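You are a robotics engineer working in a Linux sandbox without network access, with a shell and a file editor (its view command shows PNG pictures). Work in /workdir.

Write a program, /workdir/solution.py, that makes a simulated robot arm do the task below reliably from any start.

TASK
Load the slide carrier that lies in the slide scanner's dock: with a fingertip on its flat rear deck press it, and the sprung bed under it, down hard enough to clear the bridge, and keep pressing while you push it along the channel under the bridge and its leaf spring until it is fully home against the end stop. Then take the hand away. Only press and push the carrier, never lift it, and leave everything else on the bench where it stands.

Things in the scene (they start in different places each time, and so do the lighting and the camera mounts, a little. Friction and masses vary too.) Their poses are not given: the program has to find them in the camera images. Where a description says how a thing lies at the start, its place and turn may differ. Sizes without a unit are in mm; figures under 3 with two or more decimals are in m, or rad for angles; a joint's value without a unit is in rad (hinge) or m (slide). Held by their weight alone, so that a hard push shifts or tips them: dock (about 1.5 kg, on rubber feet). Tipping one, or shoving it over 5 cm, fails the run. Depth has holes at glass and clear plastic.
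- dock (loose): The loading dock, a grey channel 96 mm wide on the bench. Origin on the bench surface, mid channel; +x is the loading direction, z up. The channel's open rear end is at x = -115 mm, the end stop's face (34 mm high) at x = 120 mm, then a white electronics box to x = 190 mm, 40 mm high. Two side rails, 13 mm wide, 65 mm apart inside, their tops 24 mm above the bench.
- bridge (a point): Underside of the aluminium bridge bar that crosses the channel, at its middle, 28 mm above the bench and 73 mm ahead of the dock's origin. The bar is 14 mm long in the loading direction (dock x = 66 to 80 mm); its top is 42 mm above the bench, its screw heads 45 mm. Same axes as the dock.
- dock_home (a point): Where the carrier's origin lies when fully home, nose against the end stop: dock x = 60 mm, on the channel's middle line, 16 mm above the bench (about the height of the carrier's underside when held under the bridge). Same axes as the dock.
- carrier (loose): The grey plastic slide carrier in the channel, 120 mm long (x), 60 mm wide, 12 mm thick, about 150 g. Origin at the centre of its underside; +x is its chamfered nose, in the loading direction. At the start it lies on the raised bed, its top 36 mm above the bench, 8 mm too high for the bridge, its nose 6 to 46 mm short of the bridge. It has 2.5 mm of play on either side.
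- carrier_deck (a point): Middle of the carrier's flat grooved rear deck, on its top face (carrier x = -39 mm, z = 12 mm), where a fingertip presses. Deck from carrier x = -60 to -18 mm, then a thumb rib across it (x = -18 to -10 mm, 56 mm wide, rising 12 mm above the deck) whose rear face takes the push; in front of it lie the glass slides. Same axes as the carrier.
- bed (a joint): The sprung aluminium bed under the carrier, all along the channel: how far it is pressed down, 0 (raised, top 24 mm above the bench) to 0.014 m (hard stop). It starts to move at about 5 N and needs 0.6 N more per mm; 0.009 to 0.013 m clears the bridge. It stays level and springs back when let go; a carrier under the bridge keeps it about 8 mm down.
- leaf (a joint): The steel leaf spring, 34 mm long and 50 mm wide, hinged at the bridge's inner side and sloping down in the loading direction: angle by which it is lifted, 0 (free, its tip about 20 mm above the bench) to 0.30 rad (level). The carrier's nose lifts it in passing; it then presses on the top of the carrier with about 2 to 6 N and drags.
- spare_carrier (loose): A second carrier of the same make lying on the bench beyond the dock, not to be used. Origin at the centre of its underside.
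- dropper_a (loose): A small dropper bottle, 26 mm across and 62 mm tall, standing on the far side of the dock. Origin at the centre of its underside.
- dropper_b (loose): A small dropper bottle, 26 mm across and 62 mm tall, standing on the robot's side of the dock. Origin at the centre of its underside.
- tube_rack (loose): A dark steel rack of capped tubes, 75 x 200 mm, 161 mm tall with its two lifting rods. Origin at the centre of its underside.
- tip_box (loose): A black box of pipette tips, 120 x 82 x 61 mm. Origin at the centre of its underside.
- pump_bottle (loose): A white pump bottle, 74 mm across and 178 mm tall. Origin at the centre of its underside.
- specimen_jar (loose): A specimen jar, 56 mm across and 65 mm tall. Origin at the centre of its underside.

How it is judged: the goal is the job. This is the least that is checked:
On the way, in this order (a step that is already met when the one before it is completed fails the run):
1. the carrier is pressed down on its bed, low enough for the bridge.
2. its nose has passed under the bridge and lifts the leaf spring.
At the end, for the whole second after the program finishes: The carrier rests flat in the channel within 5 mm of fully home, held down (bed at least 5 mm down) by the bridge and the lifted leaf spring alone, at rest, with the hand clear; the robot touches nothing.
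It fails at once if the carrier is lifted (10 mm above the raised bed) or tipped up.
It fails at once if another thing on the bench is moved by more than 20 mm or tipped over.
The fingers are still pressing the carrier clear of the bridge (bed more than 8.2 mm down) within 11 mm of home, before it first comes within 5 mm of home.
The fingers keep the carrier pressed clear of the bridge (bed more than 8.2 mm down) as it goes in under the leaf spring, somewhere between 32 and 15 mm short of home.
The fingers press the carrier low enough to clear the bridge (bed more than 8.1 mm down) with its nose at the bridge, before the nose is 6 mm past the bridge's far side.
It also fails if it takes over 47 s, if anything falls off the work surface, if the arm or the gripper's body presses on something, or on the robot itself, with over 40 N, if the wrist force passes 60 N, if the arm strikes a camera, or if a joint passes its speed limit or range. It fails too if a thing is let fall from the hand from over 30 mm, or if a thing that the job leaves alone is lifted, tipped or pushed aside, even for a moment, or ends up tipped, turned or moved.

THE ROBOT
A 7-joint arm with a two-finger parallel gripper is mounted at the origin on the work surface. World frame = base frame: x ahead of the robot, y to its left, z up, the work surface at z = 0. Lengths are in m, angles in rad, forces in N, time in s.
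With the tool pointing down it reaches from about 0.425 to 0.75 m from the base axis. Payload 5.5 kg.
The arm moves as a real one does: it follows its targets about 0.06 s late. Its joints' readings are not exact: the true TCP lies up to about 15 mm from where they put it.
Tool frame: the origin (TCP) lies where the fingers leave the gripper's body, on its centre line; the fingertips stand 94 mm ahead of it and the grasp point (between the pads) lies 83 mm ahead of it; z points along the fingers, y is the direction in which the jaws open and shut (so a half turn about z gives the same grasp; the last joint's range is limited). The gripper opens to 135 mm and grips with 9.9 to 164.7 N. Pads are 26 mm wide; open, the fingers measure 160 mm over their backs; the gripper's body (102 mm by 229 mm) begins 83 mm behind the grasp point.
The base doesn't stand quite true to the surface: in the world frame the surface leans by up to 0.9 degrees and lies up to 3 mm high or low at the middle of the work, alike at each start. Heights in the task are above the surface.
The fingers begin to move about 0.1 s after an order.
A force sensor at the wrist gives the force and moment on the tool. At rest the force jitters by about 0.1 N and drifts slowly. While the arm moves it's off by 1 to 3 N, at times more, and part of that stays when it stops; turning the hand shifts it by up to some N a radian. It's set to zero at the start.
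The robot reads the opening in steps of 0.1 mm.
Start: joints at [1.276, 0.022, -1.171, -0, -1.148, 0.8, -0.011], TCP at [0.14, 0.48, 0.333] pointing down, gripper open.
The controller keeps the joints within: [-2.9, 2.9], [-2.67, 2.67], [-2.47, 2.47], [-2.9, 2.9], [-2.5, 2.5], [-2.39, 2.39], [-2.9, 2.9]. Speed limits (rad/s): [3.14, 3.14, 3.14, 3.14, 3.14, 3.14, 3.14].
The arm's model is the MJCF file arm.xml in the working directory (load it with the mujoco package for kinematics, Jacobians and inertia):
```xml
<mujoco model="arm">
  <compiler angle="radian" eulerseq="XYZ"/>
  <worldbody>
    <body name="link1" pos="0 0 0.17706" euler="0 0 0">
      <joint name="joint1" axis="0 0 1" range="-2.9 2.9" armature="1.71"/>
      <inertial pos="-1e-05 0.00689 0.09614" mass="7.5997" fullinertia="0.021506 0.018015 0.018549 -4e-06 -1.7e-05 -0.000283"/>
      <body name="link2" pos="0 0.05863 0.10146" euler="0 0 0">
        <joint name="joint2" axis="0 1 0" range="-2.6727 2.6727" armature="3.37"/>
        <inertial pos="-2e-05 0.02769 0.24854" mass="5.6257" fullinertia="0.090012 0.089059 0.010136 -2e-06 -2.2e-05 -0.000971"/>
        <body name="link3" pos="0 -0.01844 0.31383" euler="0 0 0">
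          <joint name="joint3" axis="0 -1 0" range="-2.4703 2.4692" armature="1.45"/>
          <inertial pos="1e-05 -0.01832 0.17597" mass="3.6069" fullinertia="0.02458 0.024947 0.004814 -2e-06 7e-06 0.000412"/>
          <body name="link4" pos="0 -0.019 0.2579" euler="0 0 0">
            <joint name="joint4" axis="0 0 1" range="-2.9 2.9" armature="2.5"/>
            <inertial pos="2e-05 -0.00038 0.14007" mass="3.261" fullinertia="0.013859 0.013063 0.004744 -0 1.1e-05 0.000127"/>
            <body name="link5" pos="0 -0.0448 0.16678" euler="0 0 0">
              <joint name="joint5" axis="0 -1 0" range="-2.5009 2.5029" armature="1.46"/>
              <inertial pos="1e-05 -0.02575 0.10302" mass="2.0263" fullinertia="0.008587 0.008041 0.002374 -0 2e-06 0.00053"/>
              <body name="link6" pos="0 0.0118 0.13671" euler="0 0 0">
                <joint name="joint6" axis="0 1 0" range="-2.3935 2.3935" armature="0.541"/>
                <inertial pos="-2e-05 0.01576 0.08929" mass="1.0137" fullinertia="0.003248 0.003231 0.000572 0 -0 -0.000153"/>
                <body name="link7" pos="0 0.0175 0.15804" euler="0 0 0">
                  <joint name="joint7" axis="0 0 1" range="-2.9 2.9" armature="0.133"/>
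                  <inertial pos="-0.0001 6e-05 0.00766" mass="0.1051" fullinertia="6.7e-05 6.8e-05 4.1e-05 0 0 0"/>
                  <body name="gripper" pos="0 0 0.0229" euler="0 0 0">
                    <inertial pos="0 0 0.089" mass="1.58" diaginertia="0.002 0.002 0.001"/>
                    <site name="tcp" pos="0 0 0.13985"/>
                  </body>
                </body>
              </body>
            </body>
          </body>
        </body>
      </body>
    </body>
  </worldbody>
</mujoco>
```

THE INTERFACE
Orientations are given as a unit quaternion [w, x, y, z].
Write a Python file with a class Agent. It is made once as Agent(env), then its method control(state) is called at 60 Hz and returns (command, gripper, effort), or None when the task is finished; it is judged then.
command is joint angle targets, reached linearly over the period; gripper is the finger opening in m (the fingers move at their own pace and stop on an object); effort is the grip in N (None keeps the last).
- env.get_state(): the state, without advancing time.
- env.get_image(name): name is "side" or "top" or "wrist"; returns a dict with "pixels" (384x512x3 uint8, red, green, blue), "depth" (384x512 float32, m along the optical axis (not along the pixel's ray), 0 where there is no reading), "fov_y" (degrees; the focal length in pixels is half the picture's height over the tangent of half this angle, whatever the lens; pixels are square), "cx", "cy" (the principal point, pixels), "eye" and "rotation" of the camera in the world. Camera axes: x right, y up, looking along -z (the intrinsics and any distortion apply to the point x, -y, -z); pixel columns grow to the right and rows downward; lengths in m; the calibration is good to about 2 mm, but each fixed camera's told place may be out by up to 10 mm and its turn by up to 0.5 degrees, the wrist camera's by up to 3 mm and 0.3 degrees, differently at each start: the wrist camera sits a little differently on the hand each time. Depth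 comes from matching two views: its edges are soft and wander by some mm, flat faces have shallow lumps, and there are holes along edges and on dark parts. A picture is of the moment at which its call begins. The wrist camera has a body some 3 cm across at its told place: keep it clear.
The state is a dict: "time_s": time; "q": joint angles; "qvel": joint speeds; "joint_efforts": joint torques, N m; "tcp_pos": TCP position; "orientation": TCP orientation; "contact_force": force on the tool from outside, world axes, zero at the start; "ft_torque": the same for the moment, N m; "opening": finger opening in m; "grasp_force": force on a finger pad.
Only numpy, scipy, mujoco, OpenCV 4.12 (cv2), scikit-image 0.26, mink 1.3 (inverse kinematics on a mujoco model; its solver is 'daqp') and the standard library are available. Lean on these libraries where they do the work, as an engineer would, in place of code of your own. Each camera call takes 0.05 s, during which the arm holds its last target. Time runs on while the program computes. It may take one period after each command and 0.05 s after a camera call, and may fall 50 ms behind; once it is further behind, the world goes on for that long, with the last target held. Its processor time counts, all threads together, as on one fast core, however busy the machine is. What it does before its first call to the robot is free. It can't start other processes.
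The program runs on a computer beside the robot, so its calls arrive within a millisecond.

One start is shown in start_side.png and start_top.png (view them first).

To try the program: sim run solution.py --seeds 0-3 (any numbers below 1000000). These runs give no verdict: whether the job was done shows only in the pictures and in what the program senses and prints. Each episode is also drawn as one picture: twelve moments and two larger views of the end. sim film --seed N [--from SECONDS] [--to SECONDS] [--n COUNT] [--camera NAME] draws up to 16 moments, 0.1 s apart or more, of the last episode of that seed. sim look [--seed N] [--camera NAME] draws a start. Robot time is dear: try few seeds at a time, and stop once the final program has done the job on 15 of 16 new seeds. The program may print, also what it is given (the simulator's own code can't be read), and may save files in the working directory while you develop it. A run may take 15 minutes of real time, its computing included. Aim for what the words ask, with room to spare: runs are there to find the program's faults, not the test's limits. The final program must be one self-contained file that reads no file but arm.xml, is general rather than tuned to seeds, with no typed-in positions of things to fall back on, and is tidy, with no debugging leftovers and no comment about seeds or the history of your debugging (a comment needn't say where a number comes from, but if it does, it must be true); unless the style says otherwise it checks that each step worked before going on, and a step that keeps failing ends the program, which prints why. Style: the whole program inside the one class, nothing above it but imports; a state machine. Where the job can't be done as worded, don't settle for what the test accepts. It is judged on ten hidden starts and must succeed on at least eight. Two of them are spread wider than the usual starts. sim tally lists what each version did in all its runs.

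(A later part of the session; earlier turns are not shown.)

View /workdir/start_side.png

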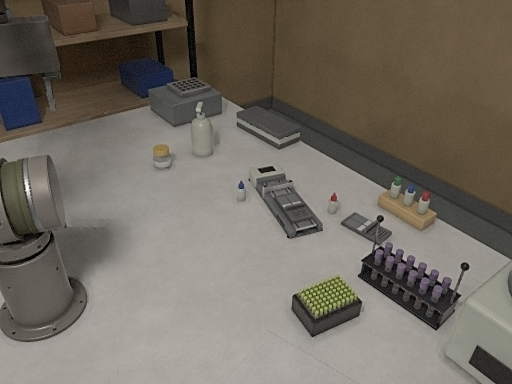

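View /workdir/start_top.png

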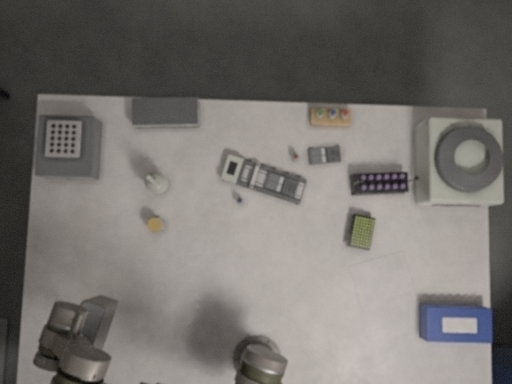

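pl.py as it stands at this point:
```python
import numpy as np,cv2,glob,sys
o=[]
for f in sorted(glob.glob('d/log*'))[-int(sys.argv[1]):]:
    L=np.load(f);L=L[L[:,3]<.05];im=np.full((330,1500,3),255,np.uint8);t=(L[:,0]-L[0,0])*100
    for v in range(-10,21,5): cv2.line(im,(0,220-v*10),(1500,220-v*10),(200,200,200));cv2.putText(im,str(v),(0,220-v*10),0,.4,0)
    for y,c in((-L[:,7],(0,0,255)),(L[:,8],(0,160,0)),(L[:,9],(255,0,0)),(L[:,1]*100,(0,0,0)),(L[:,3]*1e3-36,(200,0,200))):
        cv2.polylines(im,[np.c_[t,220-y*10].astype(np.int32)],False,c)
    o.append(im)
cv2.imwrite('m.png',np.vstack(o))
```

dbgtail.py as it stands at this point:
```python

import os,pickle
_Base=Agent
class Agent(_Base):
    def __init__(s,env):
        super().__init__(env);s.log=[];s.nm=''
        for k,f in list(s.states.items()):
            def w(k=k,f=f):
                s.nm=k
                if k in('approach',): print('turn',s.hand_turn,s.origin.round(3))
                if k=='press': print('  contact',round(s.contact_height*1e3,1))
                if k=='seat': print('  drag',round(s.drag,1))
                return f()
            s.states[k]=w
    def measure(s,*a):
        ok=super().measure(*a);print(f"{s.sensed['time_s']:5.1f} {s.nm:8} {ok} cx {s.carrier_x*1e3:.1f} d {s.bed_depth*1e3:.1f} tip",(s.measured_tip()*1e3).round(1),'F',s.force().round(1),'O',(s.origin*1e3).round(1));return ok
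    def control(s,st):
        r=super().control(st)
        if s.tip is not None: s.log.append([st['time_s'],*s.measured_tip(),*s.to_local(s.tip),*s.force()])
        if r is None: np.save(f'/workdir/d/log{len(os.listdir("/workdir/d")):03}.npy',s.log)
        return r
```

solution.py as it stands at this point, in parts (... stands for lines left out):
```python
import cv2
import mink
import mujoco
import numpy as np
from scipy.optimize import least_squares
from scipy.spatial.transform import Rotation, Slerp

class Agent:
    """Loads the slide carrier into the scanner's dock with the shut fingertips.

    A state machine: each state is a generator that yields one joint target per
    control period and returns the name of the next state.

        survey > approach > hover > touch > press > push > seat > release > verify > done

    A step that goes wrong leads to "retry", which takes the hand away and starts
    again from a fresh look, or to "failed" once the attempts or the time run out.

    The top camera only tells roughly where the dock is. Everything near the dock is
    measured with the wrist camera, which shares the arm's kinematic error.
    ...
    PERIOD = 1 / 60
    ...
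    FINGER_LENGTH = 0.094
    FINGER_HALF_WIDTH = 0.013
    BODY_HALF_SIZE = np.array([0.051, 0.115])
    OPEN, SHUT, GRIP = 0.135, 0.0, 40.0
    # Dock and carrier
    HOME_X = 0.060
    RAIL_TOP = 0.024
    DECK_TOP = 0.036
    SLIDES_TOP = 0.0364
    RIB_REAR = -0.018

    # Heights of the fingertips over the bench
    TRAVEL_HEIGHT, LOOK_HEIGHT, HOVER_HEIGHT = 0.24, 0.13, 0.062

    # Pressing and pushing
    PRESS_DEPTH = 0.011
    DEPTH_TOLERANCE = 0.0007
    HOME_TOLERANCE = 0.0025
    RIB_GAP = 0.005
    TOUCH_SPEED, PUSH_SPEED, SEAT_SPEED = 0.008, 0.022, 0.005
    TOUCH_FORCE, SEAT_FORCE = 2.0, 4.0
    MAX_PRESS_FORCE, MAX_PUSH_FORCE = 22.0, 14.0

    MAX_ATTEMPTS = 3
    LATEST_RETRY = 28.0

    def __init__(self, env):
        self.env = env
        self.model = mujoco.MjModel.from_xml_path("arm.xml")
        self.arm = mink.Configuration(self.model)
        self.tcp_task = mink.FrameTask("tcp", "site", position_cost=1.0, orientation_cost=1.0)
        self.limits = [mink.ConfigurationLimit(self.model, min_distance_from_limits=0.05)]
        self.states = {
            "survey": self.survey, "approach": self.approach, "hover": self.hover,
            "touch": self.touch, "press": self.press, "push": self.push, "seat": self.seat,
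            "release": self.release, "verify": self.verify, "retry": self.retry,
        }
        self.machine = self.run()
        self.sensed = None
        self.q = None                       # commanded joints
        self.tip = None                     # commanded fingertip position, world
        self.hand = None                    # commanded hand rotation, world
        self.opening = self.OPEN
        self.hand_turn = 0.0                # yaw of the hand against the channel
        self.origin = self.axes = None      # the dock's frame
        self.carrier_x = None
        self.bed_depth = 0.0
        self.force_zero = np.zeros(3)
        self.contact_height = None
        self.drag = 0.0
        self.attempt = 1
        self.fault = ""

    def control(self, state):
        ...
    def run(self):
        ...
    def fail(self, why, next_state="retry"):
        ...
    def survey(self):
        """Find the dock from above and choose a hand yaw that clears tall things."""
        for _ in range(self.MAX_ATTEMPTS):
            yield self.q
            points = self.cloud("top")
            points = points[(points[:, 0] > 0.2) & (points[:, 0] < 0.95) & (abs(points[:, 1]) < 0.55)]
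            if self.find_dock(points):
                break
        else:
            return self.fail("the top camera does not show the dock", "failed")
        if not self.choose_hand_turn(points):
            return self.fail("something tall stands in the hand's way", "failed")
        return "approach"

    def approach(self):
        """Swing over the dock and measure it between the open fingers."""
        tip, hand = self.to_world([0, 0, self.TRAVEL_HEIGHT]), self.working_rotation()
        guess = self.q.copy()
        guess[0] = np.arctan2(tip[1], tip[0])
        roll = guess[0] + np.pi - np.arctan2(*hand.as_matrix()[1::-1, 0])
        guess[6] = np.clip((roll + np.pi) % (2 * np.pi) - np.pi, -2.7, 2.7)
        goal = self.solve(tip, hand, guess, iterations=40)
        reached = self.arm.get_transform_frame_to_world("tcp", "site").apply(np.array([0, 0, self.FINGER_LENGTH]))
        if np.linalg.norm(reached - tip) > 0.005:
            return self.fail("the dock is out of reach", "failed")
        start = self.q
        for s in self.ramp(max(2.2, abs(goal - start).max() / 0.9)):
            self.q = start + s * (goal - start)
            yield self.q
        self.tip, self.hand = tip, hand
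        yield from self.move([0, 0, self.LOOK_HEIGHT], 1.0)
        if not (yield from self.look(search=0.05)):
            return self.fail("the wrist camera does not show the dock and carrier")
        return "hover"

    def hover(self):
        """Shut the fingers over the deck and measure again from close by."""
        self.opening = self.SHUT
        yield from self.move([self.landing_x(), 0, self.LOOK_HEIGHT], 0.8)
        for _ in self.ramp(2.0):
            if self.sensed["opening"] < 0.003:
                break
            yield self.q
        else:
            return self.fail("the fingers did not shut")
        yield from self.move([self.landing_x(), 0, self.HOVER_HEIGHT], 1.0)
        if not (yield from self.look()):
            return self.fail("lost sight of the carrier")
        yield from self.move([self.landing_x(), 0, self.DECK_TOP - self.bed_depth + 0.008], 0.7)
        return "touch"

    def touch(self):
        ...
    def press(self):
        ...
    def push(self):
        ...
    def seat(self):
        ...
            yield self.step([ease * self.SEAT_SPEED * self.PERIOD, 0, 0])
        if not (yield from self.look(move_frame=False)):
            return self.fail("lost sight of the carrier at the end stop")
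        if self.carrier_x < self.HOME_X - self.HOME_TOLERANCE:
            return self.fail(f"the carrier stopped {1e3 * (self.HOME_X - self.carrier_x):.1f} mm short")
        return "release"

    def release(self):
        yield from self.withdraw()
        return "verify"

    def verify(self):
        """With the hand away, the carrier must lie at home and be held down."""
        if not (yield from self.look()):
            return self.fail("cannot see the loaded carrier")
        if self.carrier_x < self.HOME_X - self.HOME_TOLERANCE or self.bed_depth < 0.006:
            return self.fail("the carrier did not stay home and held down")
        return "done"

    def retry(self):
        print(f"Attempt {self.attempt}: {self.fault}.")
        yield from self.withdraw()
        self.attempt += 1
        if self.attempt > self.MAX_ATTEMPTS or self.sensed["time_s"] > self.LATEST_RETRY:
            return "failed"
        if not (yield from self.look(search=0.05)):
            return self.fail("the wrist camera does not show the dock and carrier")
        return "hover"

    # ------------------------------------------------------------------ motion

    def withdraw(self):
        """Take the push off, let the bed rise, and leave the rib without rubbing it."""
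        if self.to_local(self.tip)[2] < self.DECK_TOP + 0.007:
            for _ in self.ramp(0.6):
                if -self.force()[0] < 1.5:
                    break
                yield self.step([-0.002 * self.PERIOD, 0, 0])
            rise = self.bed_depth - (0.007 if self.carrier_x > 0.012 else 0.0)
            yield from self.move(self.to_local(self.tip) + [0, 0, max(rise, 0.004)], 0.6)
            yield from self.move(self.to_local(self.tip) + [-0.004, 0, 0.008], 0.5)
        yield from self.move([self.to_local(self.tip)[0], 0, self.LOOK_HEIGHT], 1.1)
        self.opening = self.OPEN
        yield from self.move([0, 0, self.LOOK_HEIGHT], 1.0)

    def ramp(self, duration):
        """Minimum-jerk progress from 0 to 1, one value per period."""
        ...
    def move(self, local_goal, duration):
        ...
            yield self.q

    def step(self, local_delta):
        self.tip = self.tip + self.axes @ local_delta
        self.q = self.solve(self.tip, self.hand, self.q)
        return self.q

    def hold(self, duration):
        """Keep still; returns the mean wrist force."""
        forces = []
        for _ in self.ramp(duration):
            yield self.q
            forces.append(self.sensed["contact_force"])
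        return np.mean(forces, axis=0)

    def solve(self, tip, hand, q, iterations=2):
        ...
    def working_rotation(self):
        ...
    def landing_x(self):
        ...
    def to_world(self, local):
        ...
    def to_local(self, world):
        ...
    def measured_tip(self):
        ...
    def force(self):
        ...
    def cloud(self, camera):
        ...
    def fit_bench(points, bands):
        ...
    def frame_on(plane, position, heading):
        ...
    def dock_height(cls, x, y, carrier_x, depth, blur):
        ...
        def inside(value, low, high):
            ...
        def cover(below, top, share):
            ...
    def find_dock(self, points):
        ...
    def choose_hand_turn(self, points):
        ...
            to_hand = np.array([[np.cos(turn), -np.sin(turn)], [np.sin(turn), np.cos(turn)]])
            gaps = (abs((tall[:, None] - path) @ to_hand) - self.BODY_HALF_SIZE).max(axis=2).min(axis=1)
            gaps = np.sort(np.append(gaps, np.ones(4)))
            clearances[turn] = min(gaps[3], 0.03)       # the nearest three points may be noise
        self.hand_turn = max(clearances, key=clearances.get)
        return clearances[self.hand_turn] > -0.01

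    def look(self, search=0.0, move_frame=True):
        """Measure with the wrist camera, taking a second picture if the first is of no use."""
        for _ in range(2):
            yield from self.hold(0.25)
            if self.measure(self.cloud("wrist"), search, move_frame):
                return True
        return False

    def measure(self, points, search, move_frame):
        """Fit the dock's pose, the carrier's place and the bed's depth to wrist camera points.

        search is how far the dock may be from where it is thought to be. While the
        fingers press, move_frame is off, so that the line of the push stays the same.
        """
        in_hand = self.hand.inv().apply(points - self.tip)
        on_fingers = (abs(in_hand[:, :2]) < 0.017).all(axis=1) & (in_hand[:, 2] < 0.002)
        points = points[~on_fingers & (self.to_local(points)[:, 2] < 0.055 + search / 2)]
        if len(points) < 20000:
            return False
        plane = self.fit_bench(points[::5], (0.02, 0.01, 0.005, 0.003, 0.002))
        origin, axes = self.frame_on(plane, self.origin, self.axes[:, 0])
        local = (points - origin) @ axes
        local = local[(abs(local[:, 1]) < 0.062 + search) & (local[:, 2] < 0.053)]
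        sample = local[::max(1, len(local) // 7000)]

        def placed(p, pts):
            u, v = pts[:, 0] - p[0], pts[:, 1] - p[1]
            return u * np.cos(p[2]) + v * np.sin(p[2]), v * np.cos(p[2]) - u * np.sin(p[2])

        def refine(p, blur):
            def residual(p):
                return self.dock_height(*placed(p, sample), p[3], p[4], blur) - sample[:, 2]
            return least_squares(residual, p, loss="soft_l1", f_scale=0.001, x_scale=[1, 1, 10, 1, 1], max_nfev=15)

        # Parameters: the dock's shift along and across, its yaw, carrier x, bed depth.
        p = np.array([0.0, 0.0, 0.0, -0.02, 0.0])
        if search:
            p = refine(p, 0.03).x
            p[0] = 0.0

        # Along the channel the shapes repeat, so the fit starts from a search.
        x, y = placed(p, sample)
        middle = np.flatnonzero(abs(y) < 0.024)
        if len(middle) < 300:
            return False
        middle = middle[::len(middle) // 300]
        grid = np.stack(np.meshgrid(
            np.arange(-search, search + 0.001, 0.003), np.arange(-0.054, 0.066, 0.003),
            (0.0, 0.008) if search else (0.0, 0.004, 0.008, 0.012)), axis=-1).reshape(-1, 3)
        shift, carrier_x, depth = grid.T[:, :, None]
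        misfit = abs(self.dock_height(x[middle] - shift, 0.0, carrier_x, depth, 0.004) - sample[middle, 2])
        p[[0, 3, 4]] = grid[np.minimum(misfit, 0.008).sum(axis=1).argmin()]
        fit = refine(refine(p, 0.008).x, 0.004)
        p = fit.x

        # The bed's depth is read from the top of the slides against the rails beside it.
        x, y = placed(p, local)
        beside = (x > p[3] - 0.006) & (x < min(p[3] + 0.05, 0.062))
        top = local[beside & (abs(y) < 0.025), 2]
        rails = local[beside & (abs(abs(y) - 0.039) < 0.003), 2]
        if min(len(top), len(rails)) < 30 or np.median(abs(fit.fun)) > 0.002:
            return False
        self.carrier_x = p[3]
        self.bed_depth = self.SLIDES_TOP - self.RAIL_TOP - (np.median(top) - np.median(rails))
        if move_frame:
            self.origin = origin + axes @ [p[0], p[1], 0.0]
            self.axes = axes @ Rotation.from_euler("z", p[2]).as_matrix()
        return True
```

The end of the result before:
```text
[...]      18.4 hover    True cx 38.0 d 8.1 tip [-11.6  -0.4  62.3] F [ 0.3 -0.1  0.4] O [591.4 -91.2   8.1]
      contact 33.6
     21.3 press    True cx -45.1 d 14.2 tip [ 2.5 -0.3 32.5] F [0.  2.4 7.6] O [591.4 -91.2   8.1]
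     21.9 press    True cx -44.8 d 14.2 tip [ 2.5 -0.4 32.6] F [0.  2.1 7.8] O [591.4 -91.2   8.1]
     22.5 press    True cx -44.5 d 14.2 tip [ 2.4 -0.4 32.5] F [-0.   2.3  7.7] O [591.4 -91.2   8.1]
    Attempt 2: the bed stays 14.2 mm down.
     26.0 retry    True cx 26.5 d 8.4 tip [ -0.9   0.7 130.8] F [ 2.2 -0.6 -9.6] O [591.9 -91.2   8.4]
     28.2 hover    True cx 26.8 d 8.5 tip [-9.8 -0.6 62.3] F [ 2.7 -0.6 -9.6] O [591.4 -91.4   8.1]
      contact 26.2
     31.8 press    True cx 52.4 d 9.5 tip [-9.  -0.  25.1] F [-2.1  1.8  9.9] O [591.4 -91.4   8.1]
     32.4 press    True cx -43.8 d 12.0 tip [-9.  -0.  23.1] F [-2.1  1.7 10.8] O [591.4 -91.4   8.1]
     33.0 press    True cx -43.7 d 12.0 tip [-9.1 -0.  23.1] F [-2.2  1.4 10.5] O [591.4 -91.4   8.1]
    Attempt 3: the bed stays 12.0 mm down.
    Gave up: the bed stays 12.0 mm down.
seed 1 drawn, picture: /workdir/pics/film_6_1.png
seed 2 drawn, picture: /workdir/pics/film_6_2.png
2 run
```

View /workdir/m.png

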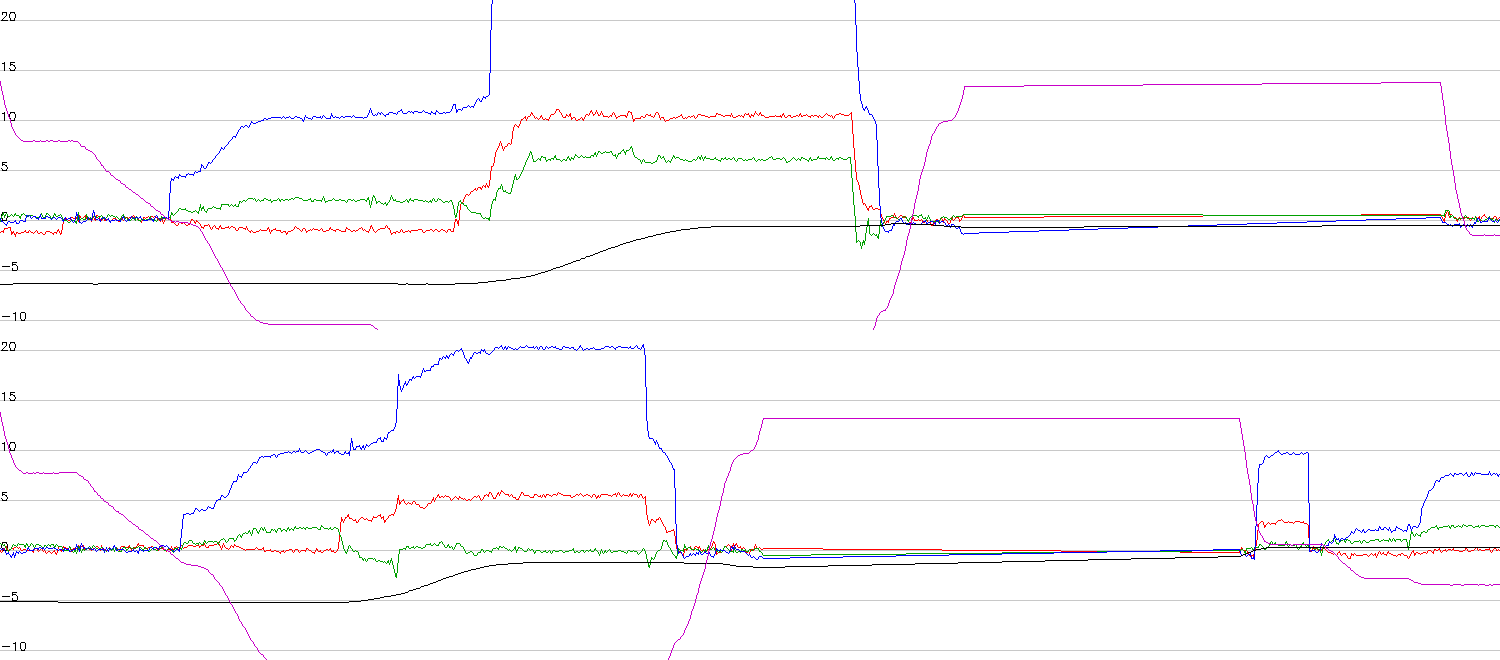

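```bash
cd /workdir; python -c "
import numpy as np,glob
np.set_printoptions(precision=1,suppress=True,linewidth=200)
for f in sorted(glob.glob('d/log*')):
  L=np.load(f);L[:,1:7]*=1e3;L[:,4:7]-=L[:,1:4];print(f);print(L[(L[:,0]>6.5)&(L[:,0]<15)][::9])
"
```

View /workdir/pics/film_6_2.png

```text
d/log004.npy
[[  6.5 -64.1   0.3  46.4   0.4  -0.3  -1.4   0.8   0.3  -0.2]
 [  6.7 -63.9   0.2  43.9   0.1  -0.2   0.2   1.3   0.6  -0.2]
 [  6.8 -63.8   0.1  43.9   0.   -0.1   0.2   1.3   0.2   0. ]
 [  7.  -63.8   0.1  43.9   0.1  -0.1   0.2   1.4   0.4   0.2]
 [  7.1 -63.8   0.1  43.9   0.1  -0.1  -0.4   0.1  -0.2   0.1]
 [  7.3 -63.8  -0.   43.3   0.1   0.   -1.   -0.2   0.   -0.1]
 [  7.4 -64.   -0.2  41.9   0.3   0.2  -0.8  -0.3   0.4   0.2]
 [  7.6 -63.8   0.   40.3   0.1  -0.   -0.4  -0.1   0.3  -0.1]
 [  7.7 -63.8   0.   39.2   0.1  -0.   -0.5  -0.1  -0.1   0.1]
 [  7.9 -63.8  -0.   38.    0.1   0.   -0.5  -0.3   0.1  -0.1]
 [  8.  -63.8   0.1  36.8   0.   -0.1  -0.5  -0.    0.1   0.2]
 [  8.2 -63.8   0.   35.8   0.   -0.   -0.3   0.3   0.5   4. ]
 [  8.3 -63.8   0.   35.7   0.1  -0.   -0.8   0.5   0.9   4.7]
 [  8.5 -63.9  -0.   34.6   0.1   0.   -1.6   0.8   1.4   5.4]
 [  8.6 -63.9  -0.1  31.8   0.1   0.1  -1.6   1.    1.1   6.7]
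 [  8.8 -63.9  -0.1  29.    0.2   0.1  -1.7   0.8   1.3   8.4]
 [  8.9 -63.9  -0.1  26.8   0.2   0.1  -1.3   1.    2.1   9.3]
 [  9.1 -63.9  -0.1  25.7   0.2   0.1  -0.8   1.    2.   10. ]
 [  9.2 -63.9  -0.1  25.6   0.2   0.1  -0.7   1.1   2.2  10.2]
 [  9.4 -63.9  -0.1  25.6   0.1   0.1  -0.7   1.    2.1  10.1]
 [  9.6 -63.9  -0.1  25.6   0.2   0.1  -1.1   0.9   1.8  10.4]
 [  9.7 -63.8  -0.1  25.5   0.1   0.1  -1.4   1.1   2.   10.2]
 [  9.9 -63.9  -0.1  25.6   0.1   0.1  -1.4   1.2   2.   10.3]
 [ 10.1 -63.9  -0.1  25.5   0.1   0.1  -1.4   1.1   2.1  10.2]
 [ 10.2 -63.8  -0.1  25.    0.1   0.1  -1.4   1.    1.8  10.7]
 [ 10.4 -63.9  -0.2  24.7   0.2   0.2  -1.3   1.2   1.9  10.7]
 [ 10.5 -64.   -0.4  24.7   0.3   0.4  -1.3   1.1   1.7  10.9]
 [ 10.7 -64.   -0.4  24.7   0.3   0.4  -1.3   1.1   1.7  10.6]
 [ 10.9 -64.   -0.4  24.7   0.6   0.4  -1.3   1.1   1.8  10.8]
 [ 11.  -64.   -0.3  24.4   1.2   0.3  -1.    0.6   1.8  11. ]
 [ 11.2 -63.4  -0.7  23.5   2.    0.7  -0.   -3.    0.7  11.2]
 [ 11.3 -61.8  -0.9  22.    2.6   0.9   1.4  -3.3   0.2  12.4]
 [ 11.5 -60.2  -1.7  21.6   4.    1.7   1.9  -7.    2.8  32.7]
 [ 11.6 -58.1  -2.5  21.6   5.5   2.5   1.9  -9.3   4.2  31.6]
 [ 11.8 -55.2  -2.5  21.6   7.    2.5   1.8 -10.5   5.9  32.4]
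 [ 11.9 -50.6  -2.5  21.6   7.2   2.5   1.8 -10.    6.   32.9]
 [ 12.1 -45.5  -2.6  21.7   7.3   2.6   1.8 -10.2   6.1  33. ]
 [ 12.2 -40.   -2.6  21.7   7.2   2.6   1.8 -10.1   6.3  33.5]
 [ 12.4 -34.5  -2.6  21.7   7.1   2.6   1.8 -10.4   6.4  33.3]
 [ 12.5 -29.   -2.6  21.7   6.8   2.6   1.8 -10.2   6.8  34.4]
 [ 12.7 -23.8  -2.7  21.7   6.5   2.7   1.8 -10.5   7.   34.3]
 [ 12.8 -19.5  -2.7  21.8   6.5   2.7   1.7 -10.1   6.   33.4]
 [ 13.  -15.6  -2.7  21.8   6.3   2.7   1.7 -10.3   5.8  33.9]
 [ 13.1 -12.3  -2.7  21.8   5.9   2.7   1.7 -10.    6.   34. ]
 [ 13.3  -9.7  -2.7  21.9   5.5   2.7   1.7 -10.1   5.9  33.8]
 [ 13.4  -7.9  -2.7  21.8   5.    2.7   1.7 -10.6   6.4  33.7]
 [ 13.6  -6.9  -2.7  21.8   4.8   2.7   1.7 -10.4   6.1  34.1]
 [ 13.7  -6.5  -2.7  21.8   4.6   2.7   1.7 -10.5   6.2  33.9]
 [ 13.9  -6.3  -2.7  21.8   4.5   2.7   1.7 -10.3   6.   33.7]
 [ 14.   -6.4  -2.7  21.9   4.5   2.7   1.7 -10.4   6.   33.8]
 [ 14.2  -6.4  -2.7  21.9   4.3   2.7   1.7 -10.4   6.1  33.9]
 [ 14.4  -6.4  -2.8  21.9   4.    2.8   1.7 -10.4   6.2  34. ]
 [ 14.5  -6.4  -2.7  21.8   3.7   2.7   1.7 -10.3   5.9  33.8]
 [ 14.7  -6.4  -2.7  21.9   3.4   2.7   1.7 -10.4   6.1  33.7]
 [ 14.8  -6.4  -2.8  21.8   3.3   2.8   2.2 -10.6   6.1  33.6]
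 [ 15.   -6.3  -2.7  21.9   3.2   2.7   6.7  -7.9   2.   26.8]]
d/log005.npy
[[  6.5 -51.6   0.3  47.6  -0.9  -0.3  -2.   -0.2   0.5   0. ]
 [  6.7 -51.5   0.4  43.9  -1.   -0.4  -0.   -0.3   0.5  -0.2]
 [  6.8 -51.5   0.3  43.7  -1.   -0.3   0.2  -0.2   0.1   0.2]
 [  7.  -51.5   0.3  43.7  -1.   -0.3   0.2   0.3   0.4   0.1]
 [  7.1 -52.4   0.1  43.7  -0.1  -0.1  -0.1  -0.2  -0.    0.2]
 [  7.3 -52.4   0.   43.4  -0.1  -0.   -1.   -0.4   0.3  -0.1]
 [  7.4 -52.4  -0.2  41.9  -0.1   0.2  -0.7  -0.1   0.3   0.1]
 [  7.6 -52.4   0.1  40.4  -0.   -0.1  -0.4  -0.2   0.1   0.1]
 [  7.7 -52.5   0.   39.3  -0.   -0.   -0.5  -0.2   0.3  -0.1]
 [  7.9 -52.5   0.   38.1  -0.   -0.   -0.5  -0.4   0.3   0.1]
 [  8.  -52.5   0.   37.   -0.   -0.   -0.6  -0.1   0.    0.2]
 [  8.2 -52.5  -0.   35.8   0.    0.   -0.6   0.    0.1   0.1]
 [  8.3 -52.5  -0.   34.6  -0.    0.   -0.4  -0.2   0.8   3.5]
 [  8.5 -52.5  -0.   34.4   0.    0.   -0.6  -0.3   0.7   3.9]
 [  8.6 -52.5   0.   33.2   0.   -0.   -1.1  -0.6   0.8   4.4]
 [  8.8 -52.5  -0.1  30.9   0.    0.1  -1.5  -0.1   1.2   5.9]
 [  8.9 -52.5  -0.   28.1  -0.    0.   -1.5   0.    1.7   7.8]
 [  9.1 -52.5  -0.1  25.8   0.    0.1  -1.2  -0.    1.9   9.3]
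 [  9.2 -52.5  -0.   24.5   0.    0.   -0.6   0.1   2.    9.6]
 [  9.4 -52.5  -0.   24.3  -0.    0.   -0.5  -0.    2.    9.8]
 [  9.5 -52.5  -0.1  24.4   0.    0.1  -0.5   0.2   2.   10. ]
 [  9.7 -52.5  -0.   24.4   0.1   0.   -0.5   0.    2.1   9.7]
 [  9.9 -52.5  -0.   24.4   0.7   0.   -0.5  -1.3   1.6   9.7]
 [ 10.  -51.6  -0.1  24.1   1.2   0.1  -0.3  -3.1  -0.1  10. ]
 [ 10.2 -49.7   0.3  23.2   1.9  -0.3   0.6  -2.9  -0.8  10.5]
 [ 10.3 -46.9   1.2  21.9   2.5  -1.2   1.8  -2.7  -1.2  11.3]
 [ 10.5 -44.    1.6  20.6   4.   -1.6   3.   -4.6   0.   16.5]
 [ 10.6 -39.2   1.2  20.6   4.1  -1.2   2.9  -4.9   0.2  17.1]
 [ 10.8 -33.8   0.4  20.6   3.8  -0.4   2.9  -4.6   0.6  18. ]
 [ 10.9 -28.4  -0.6  20.6   3.3   0.6   2.8  -5.4   0.3  19.1]
 [ 11.1 -23.2  -1.4  20.6   2.6   1.4   2.7  -5.3   0.6  19.9]
 [ 11.2 -19.   -1.5  20.6   2.1   1.5   2.6  -5.3  -0.5  19.8]
 [ 11.4 -15.8  -1.5  20.6   1.6   1.5   2.6  -5.7  -0.2  19.6]
 [ 11.5 -14.3  -1.5  20.6   1.8   1.5   2.6  -5.6   0.2  20.3]
 [ 11.7 -13.2  -1.6  20.6   1.4   1.6   2.5  -5.4   0.2  20.4]
 [ 11.8 -12.7  -1.6  20.6   1.2   1.6   2.6  -5.6  -0.3  20.2]
 [ 12.  -12.7  -1.6  20.6   1.1   1.6   2.6  -5.5  -0.   20.3]
 [ 12.2 -12.7  -1.7  20.6   1.1   1.7   2.6  -5.5  -0.1  20.2]
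 [ 12.3 -12.7  -1.6  20.6   0.8   1.6   2.5  -5.5  -0.2  20. ]
 [ 12.5 -12.8  -1.6  20.6   0.5   1.6   2.5  -5.3  -0.5  20.1]
 [ 12.6 -12.7  -1.6  20.6   0.2   1.6   2.6  -5.6  -0.1  20.1]
 [ 12.8 -12.7  -1.6  20.6  -0.1   1.6   2.6  -5.7  -0.1  20.4]
 [ 12.9 -12.7  -1.6  20.6  -0.1   1.6   5.1  -5.4  -0.1  19.1]
 [ 13.1 -12.7  -1.6  22.9  -0.1   1.6   9.   -3.3  -0.   10.1]
 [ 13.2 -12.7  -1.6  26.6  -0.1   1.6  10.3  -1.8  -0.5   8. ]
 [ 13.4 -13.4   0.5  29.2   0.6  -0.5   8.5  -0.3   0.2  -0.3]
 [ 13.5 -13.2   0.2  34.3  -0.6  -0.2   5.5   0.2   0.   -0.1]
 [ 13.7 -13.7   0.3  40.5  -2.3  -0.3   3.5   0.3  -0.1   0.1]
 [ 13.8 -15.8  -0.1  45.1  -0.9   0.1   0.6  -0.2   0.1   0.5]
 [ 14.  -16.9  -0.2  45.8   0.1   0.2   1.1   0.3   0.1  -0.4]
 [ 14.1 -17.5  -0.1  50.1   0.7   0.1   5.    0.2  -0.6  -0.8]
 [ 14.3 -17.7  -0.2  63.2   0.9   0.2   8.3   0.    0.3  -0.7]
 [ 14.4 -17.7  -0.4  83.3   0.9   0.4   9.3  -0.4  -0.5  -0.5]
 [ 14.6 -17.4  -0.4 104.6   0.6   0.4   7.7  -0.    0.4  -0.3]
 [ 14.7 -16.7  -0.2 121.1  -0.1   0.2   4.2   0.5  -0.1   0.4]
 [ 14.9 -16.7  -0.1 129.1  -0.1   0.1   0.7  -0.    0.3   0.4]]
```

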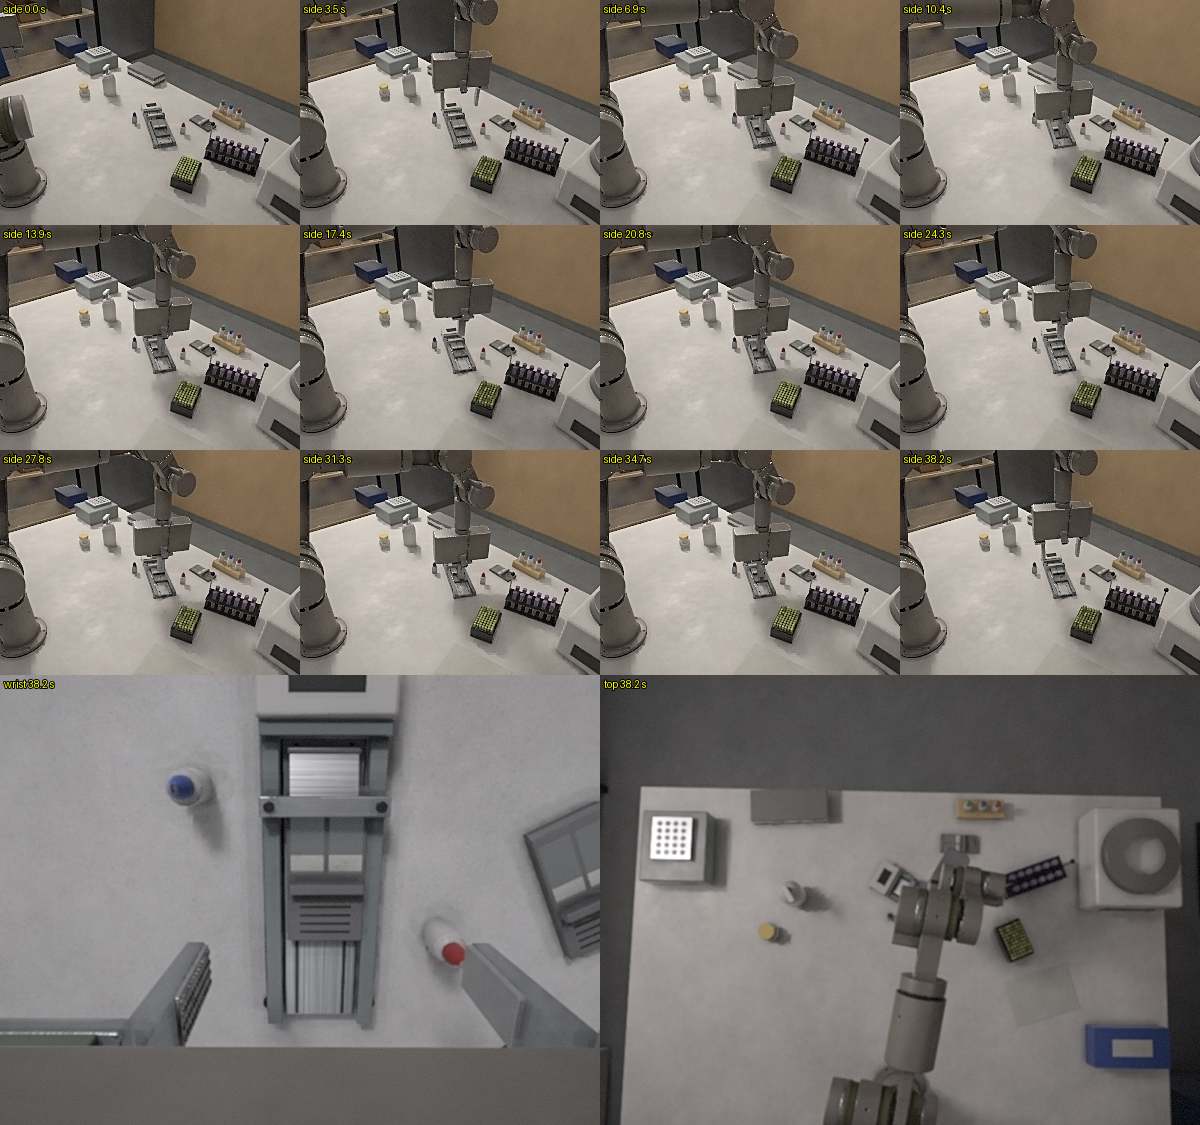

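```bash
cd /workdir; python - <<'E'
s=open('solution.py').read()
def between(a,b,new):
    global s
    i=s.index(a);j=s.index(b,i);s=s[:i]+new+s[j:]
between('    # Heights of the fingertips','    MAX_ATTEMPTS','''    # Heights of the fingertips over the bench
    TRAVEL_HEIGHT, LOOK_HEIGHT = 0.24, 0.125

    # Pressing and pushing
    PRESS_DEPTH = 0.011
    DEPTH_TOLERANCE = 0.0008
    HOME_TOLERANCE = 0.0025
    RIB_GAP = 0.005
    TOUCH_SPEED, PUSH_SPEED, SEAT_SPEED = 0.009, 0.016, 0.005
    TOUCH_FORCE, SEAT_FORCE = 2.0, 4.0
    MAX_PRESS_FORCE, MAX_PUSH_FORCE = 20.0, 14.0
    TRACKING_GAIN = np.array([4.0, 9.0])    # 1/s, across the channel and vertically

''')
s=s.replace('''        self.contact_height = None
''','''        self.line = None                    # local (y, z) that the fingertips keep to in contact
        self.lead = None                    # from the fingertips to the carrier's origin, along x
''')
s=s.replace('''"approach": self.approach, "hover": self.hover,
            "touch"''','''"approach": self.approach, "locate": self.locate, "hover": self.hover,
            "touch"''')
s=s.replace('''        survey > approach > hover > touch > press > push > seat > release > verify > done''','''        survey > approach > locate > hover > touch > press > push > seat > release > verify''')
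s=s.replace('"""Swing over the dock and measure it between the open fingers."""','"""Swing over the dock, high above everything on the bench, then come down to look."""')
between('        if not (yield from self.look(search=0.05)):','    def release','''        return "locate"

    def locate(self):
        """Measure the dock and carrier between the open fingers, then again squared up to them."""
        if (yield from self.look(search=0.05)):
            yield from self.move([0, 0, self.LOOK_HEIGHT], 0.6)
            if (yield from self.look(search=0.003)):
                return "hover"
        return self.fail("the wrist camera does not show the dock and carrier")

    def hover(self):
        """Shut the fingers and bring them just over the deck."""
        self.opening = self.SHUT
        yield from self.move([self.landing_x(), 0, self.LOOK_HEIGHT], 0.8)
        for _ in self.ramp(2.0):
            if self.sensed["opening"] < 0.003:
                break
            yield self.q
        else:
            return self.fail("the fingers did not shut")
        yield from self.move([self.landing_x(), 0, self.DECK_TOP - self.bed_depth + 0.008], 1.3)
        return "touch"

    def touch(self):
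        """Feel for the deck."""
        yield from self.hold(0.25)
        self.force_zero = yield from self.hold(0.15)
        deck = self.DECK_TOP - self.bed_depth
        while self.force()[2] < self.TOUCH_FORCE:
            if self.to_local(self.tip)[2] < deck - 0.008:
                return self.fail("felt no deck under the fingertips")
            yield self.step([0, 0, -self.TOUCH_SPEED * self.PERIOD])
        x, y, z = self.measured_tip()
        if z > deck + 0.007:
            return self.fail("touched something above the deck")
        self.line, self.lead = np.array([y, z]), self.carrier_x - x
        return "press"

    def press(self):
        """Press the bed down until the camera shows it at the wanted depth."""
        for duration in (1.0, 0.4, 0.4):
            start, drop = self.line[1], self.PRESS_DEPTH - self.bed_depth
            for s in np.append(self.ramp(duration), np.ones(15)):
                if self.force()[2] > self.MAX_PRESS_FORCE:
                    return self.fail("the bed does not give")
                self.line[1] = start - s * drop
                yield self.slide(0.0)
            if not (yield from self.check_depth()):
                return self.fail("lost sight of the carrier while pressing")
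            if abs(self.bed_depth - self.PRESS_DEPTH) < self.DEPTH_TOLERANCE:
                return "push"
        return self.fail(f"the bed stays {1e3 * self.bed_depth:.1f} mm down")

    def push(self):
        """Slide the pressed carrier to just short of home, checking its depth under the bridge."""
        for stop, check in ((0.020, True), (self.HOME_X - 0.005, False)):
            self.line[1] += self.bed_depth - self.PRESS_DEPTH
            self.bed_depth = self.PRESS_DEPTH
            pushes, speed = [0.0], 0.0
            while self.carrier_x < stop:
                if np.mean(pushes[-3:]) > self.MAX_PUSH_FORCE or self.lag() > 0.012:
                    return self.fail("the carrier jammed in the channel")
                if self.force()[2] > self.MAX_PRESS_FORCE:
                    return self.fail("the bed hit its hard stop")
                speed = min(speed + 0.03 * self.PERIOD, self.PUSH_SPEED, self.SEAT_SPEED + 3 * (stop - self.carrier_x))
                yield self.slide(speed)
                pushes.append(-self.force()[0])
            self.drag = np.median(pushes[-20:])
            if check:
                if not (yield from self.check_depth()):
                    return self.fail("lost sight of the carrier while pushing")
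                if abs(self.bed_depth - self.PRESS_DEPTH) > 0.0025:
                    return self.fail(f"the bed drifted to {1e3 * self.bed_depth:.1f} mm down")
        return "seat"

    def seat(self):
        """Creep on until the end stop pushes back; the fingers may first slip up to the rib."""
        wanted = min(max(self.drag, 4.0) + self.SEAT_FORCE, self.MAX_PUSH_FORCE)
        pushes = [0.0]
        while np.mean(pushes[-4:]) < wanted or self.carrier_x < self.HOME_X - self.HOME_TOLERANCE:
            if np.mean(pushes[-4:]) > self.MAX_PUSH_FORCE or self.lag() > 0.012:
                return self.fail("the carrier stopped short of home")
            if self.carrier_x > self.HOME_X + self.RIB_GAP + 0.009:
                return self.fail("felt no end stop")
            yield self.slide(self.SEAT_SPEED)
            pushes.append(-self.force()[0])
        return "release"

''')
s=s.replace("if not (yield from self.look()):\n            return self.fail(\"cannot see","if not (yield from self.look(search=0.006)):\n            return self.fail(\"cannot see")
between('''            return "failed"
        if not (yield from self.look(search=0.05))''','    def ramp','''            return "failed"
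        return "locate"

    # ------------------------------------------------------------------ motion

    def withdraw(self):
        """Take the push off, let the bed rise, leave the rib, and go back to where the camera looks."""
        if self.line is not None:
            for _ in self.ramp(1.0):
                if -self.force()[0] < 2.0:
                    break
                yield self.slide(-0.008)
            self.line = None
            held = 0.008 if self.carrier_x > 0.012 else 0.0
            x, y, _ = self.measured_tip()
            yield from self.move([x, y, self.DECK_TOP - held + 0.002], 0.7)
            yield from self.move([x - 0.003, y, self.DECK_TOP - held + 0.010], 0.5)
        if self.opening != self.OPEN:
            yield from self.move([self.to_local(self.tip)[0], 0, self.LOOK_HEIGHT], 1.0)
            self.opening = self.OPEN
            yield from self.move([0, 0, self.LOOK_HEIGHT], 1.0)

''')
s=s.replace('''    def hold(self, duration):''','''    def slide(self, speed):
        """One period in contact: advance along the channel and keep to the line.

        Under load, joint friction leaves the arm some mm off its targets, so the
        measured fingertip position is fed back.
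        """
        tip = self.measured_tip()
        self.carrier_x = tip[0] + self.lead
        return self.step(np.append(speed, self.TRACKING_GAIN * (self.line - tip[1:])) * self.PERIOD)

    def lag(self):
        """How far the fingertips trail their target along the channel."""
        return self.to_local(self.tip)[0] - self.measured_tip()[0]

    def hold(self, duration):''')
between('    def look(self','        origin, axes = self.frame_on(plane, self.origin','''    def look(self, search):
        """Measure with the wrist camera, taking a second picture if the first is of no use."""
        for _ in range(2):
            yield from self.hold(0.25)
            if self.measure(self.cloud("wrist"), search):
                return True
        return False

    def check_depth(self):
        """Measure how far down the bed is while the fingers press."""
        for _ in range(2):
            yield from self.hold(0.1)
            if self.read_depth(self.to_local(self.cloud("wrist"))):
                self.line[1] = self.measured_tip()[2]
                return True
        return False

    def read_depth(self, local):
        """Read the bed's depth from the carrier's top, away from the rib, against the rails beside it."""
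        x, y, z = local[local[:, 2] < 0.046].T
        along = x - self.carrier_x
        beside = (abs(along) < 0.048) & (abs(along + 0.018) > 0.014) & (x < 0.058)
        top, rails = z[beside & (abs(y) < 0.025)], z[beside & (abs(abs(y) - 0.039) < 0.003)]
        if min(len(top), len(rails)) < 30:
            return False
        self.bed_depth = self.SLIDES_TOP - self.RAIL_TOP - (np.median(top) - np.median(rails))
        return True

    def measure(self, points, search):
        """Fit the dock's pose, the carrier's place and the bed's depth to wrist camera points.

        search is how far the dock may be from where it is thought to be.
        """
        points = points[self.to_local(points)[:, 2] < 0.055 + search / 2]
        if len(points) < 20000:
            return False
        plane = self.fit_bench(points[::5], (0.02, 0.01, 0.005, 0.003, 0.002))
''')
between('        def placed(p, pts):','        # Parameters','''        def placed(p):
            u, v = sample[:, 0] - p[0], sample[:, 1] - p[1]
            return u * np.cos(p[2]) + v * np.sin(p[2]), v * np.cos(p[2]) - u * np.sin(p[2])

        def refine(p, blur):
            def residual(p):
                return self.dock_height(*placed(p), p[3], p[4], blur) - sample[:, 2]
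            return least_squares(residual, p, loss="soft_l1", f_scale=0.001, x_scale=[1, 1, 10, 1, 1], max_nfev=15)

''')
s=s[:s.index('        p = np.array([0.0, 0.0, 0.0, -0.02, 0.0])')]+'''        p = refine([0.0, 0.0, 0.0, -0.02, 0.0], 0.03).x
        p[0] = 0.0

        # Along the channel the shapes repeat, so the fit starts from a search.
        x, y = placed(p)
        middle = np.flatnonzero(abs(y) < 0.024)
        if len(middle) < 400:
            return False
        middle = middle[::len(middle) // 400]
        grid = np.stack(np.meshgrid(
            np.arange(-search, search + 0.001, 0.003), np.arange(-0.054, 0.066, 0.003), (0.0, 0.008)),
            axis=-1).reshape(-1, 3)
        shift, carrier_x, depth = grid.T[:, :, None]
        misfit = abs(self.dock_height(x[middle] - shift, 0.0, carrier_x, depth, 0.004) - sample[middle, 2])
        p[[0, 3, 4]] = grid[np.minimum(misfit, 0.008).sum(axis=1).argmin()]
        fit = refine(refine(p, 0.008).x, 0.004)
        if np.median(abs(fit.fun[middle])) > 0.002:
            return False

        self.origin = origin + axes @ [fit.x[0], fit.x[1], 0.0]
        self.axes = axes @ Rotation.from_euler("z", fit.x[2]).as_matrix()
        self.carrier_x = fit.x[3]
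        return self.read_depth(self.to_local(points))
'''
open('solution.py','w').write(s)
E
cat > dbgtail.py <<'E'

import os,pickle
_Base=Agent
class Agent(_Base):
    def __init__(s,env):
        super().__init__(env);s.log=[];s.nm='';s.ims=[]
        for k,f in list(s.states.items()):
            def w(k=k,f=f):
                s.nm=k
                if k in('approach',): print('turn',s.hand_turn,s.origin.round(3),np.degrees(np.arctan2(s.axes[1,0],s.axes[0,0])).round())
                if k=='press': print('  contact',round(s.line[1]*1e3,1))
                if k=='release':
                    L=np.array(s.log);L=L[L[:,10]==1]
                    print('  drag',round(s.drag,1),'odo',round(s.carrier_x*1e3,1),'F',s.force().round(1),'z dev',(np.array([(L[:,3]-L[:,11]).min(),(L[:,3]-L[:,11]).max()])*1e3).round(1),'|Fy|',abs(L[:,8]).max().round(1),'Fz',L[:,9].min().round(1),L[:,9].max().round(1))
                return f()
            s.states[k]=w
    def cloud(s,c):
        p=super().cloud(c)
        if c=='wrist' and s.nm in('verify','push'): s.ims.append((s.nm,p.astype('f4'),s.origin,s.axes,s.carrier_x))
        return p
    def read_depth(s,*a):
        ok=super().read_depth(*a);print(f"{s.sensed['time_s']:5.1f} {s.nm:7} {ok} cx {s.carrier_x*1e3:.1f} d {s.bed_depth*1e3:.1f} tip",(s.measured_tip()*1e3).round(1).tolist(),'O',(s.origin*1e3).round(1));return ok
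    def control(s,st):
        r=super().control(st)
        if s.tip is not None: s.log.append([st['time_s'],*s.measured_tip(),*s.to_local(s.tip),*s.force(),s.nm in('push','seat'),0 if s.line is None else s.line[1]])
        if r is None:
            n=len(os.listdir("/workdir/d"));np.save(f'/workdir/d/log{n:03}.npy',s.log);pickle.dump(s.ims,open(f'/workdir/d/im{n:03}.pkl','wb'))
        return r
E
cat solution.py dbgtail.py > dbg.py; sim run dbg.py --seeds 1-2; python pl.py 2
```

View /workdir/m.png

```text
seed 1: ran (23.54 s, 0.31 s of it while the program computed)
  peaks (forces smoothed over 0.04 s; joint_speed as a share of its limit): {'wrist_N': 12.23, 'joint_speed': 0.31}
  printed:
    turn 0.0 [ 0.633  0.111 -0.004] 124.0
      3.7 locate  True cx -28.4 d -0.0 tip [22.1, -0.0, 113.0] O [647.2  91.3   8.1]
      4.7 locate  True cx -28.4 d -0.1 tip [0.5, -1.0, 126.2] O [647.   90.9   8.1]
      contact 35.9
      9.6 press   True cx -28.5 d 11.1 tip [-64.1, -0.3, 24.8] O [647.   90.9   8.1]
     13.2 push    True cx 20.0 d 11.1 tip [-15.2, -0.3, 24.9] O [647.   90.9   8.1]
      drag 4.7 odo 66.0 F [-8.4  0.6  5.2] z dev [-2.1  0.3] |Fy| 1.5 Fz 4.7 12.3
     22.2 verify  True cx 59.2 d 8.2 tip [-0.8, 0.6, 125.1] O [647.1  91.3   8.1]
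    Carrier loaded.
seed 2: ran (23.3 s, 0.3 s of it while the program computed)
  peaks (forces smoothed over 0.04 s; joint_speed as a share of its limit): {'wrist_N': 11.61, 'joint_speed': 0.53}
  printed:
    turn 0.0 [ 0.594 -0.08   0.007] 60.0
      3.7 locate  True cx -16.7 d 0.1 tip [10.3, 1.6, 123.7] O [591.6 -90.6   8.3]
      4.7 locate  True cx -16.2 d 0.2 tip [1.4, -0.0, 125.0] O [591.4 -90.8   8.4]
      contact 34.6
      9.7 press   True cx -16.2 d 10.8 tip [-52.2, -0.1, 23.7] O [591.4 -90.8   8.4]
     12.6 push    True cx 20.1 d 11.0 tip [-15.4, -0.1, 23.4] O [591.4 -90.8   8.4]
      drag 5.1 odo 67.4 F [-9.5 -0.7  6. ] z dev [-1.9  1.6] |Fy| 1.8 Fz 0.1 11.3
     21.9 verify  True cx 59.9 d 8.2 tip [0.5, 0.4, 125.1] O [591.5 -91.2   8.4]
    Carrier loaded.
seed 1 drawn, picture: /workdir/pics/film_8_1.png
seed 2 drawn, picture: /workdir/pics/film_8_2.png
2 run
```

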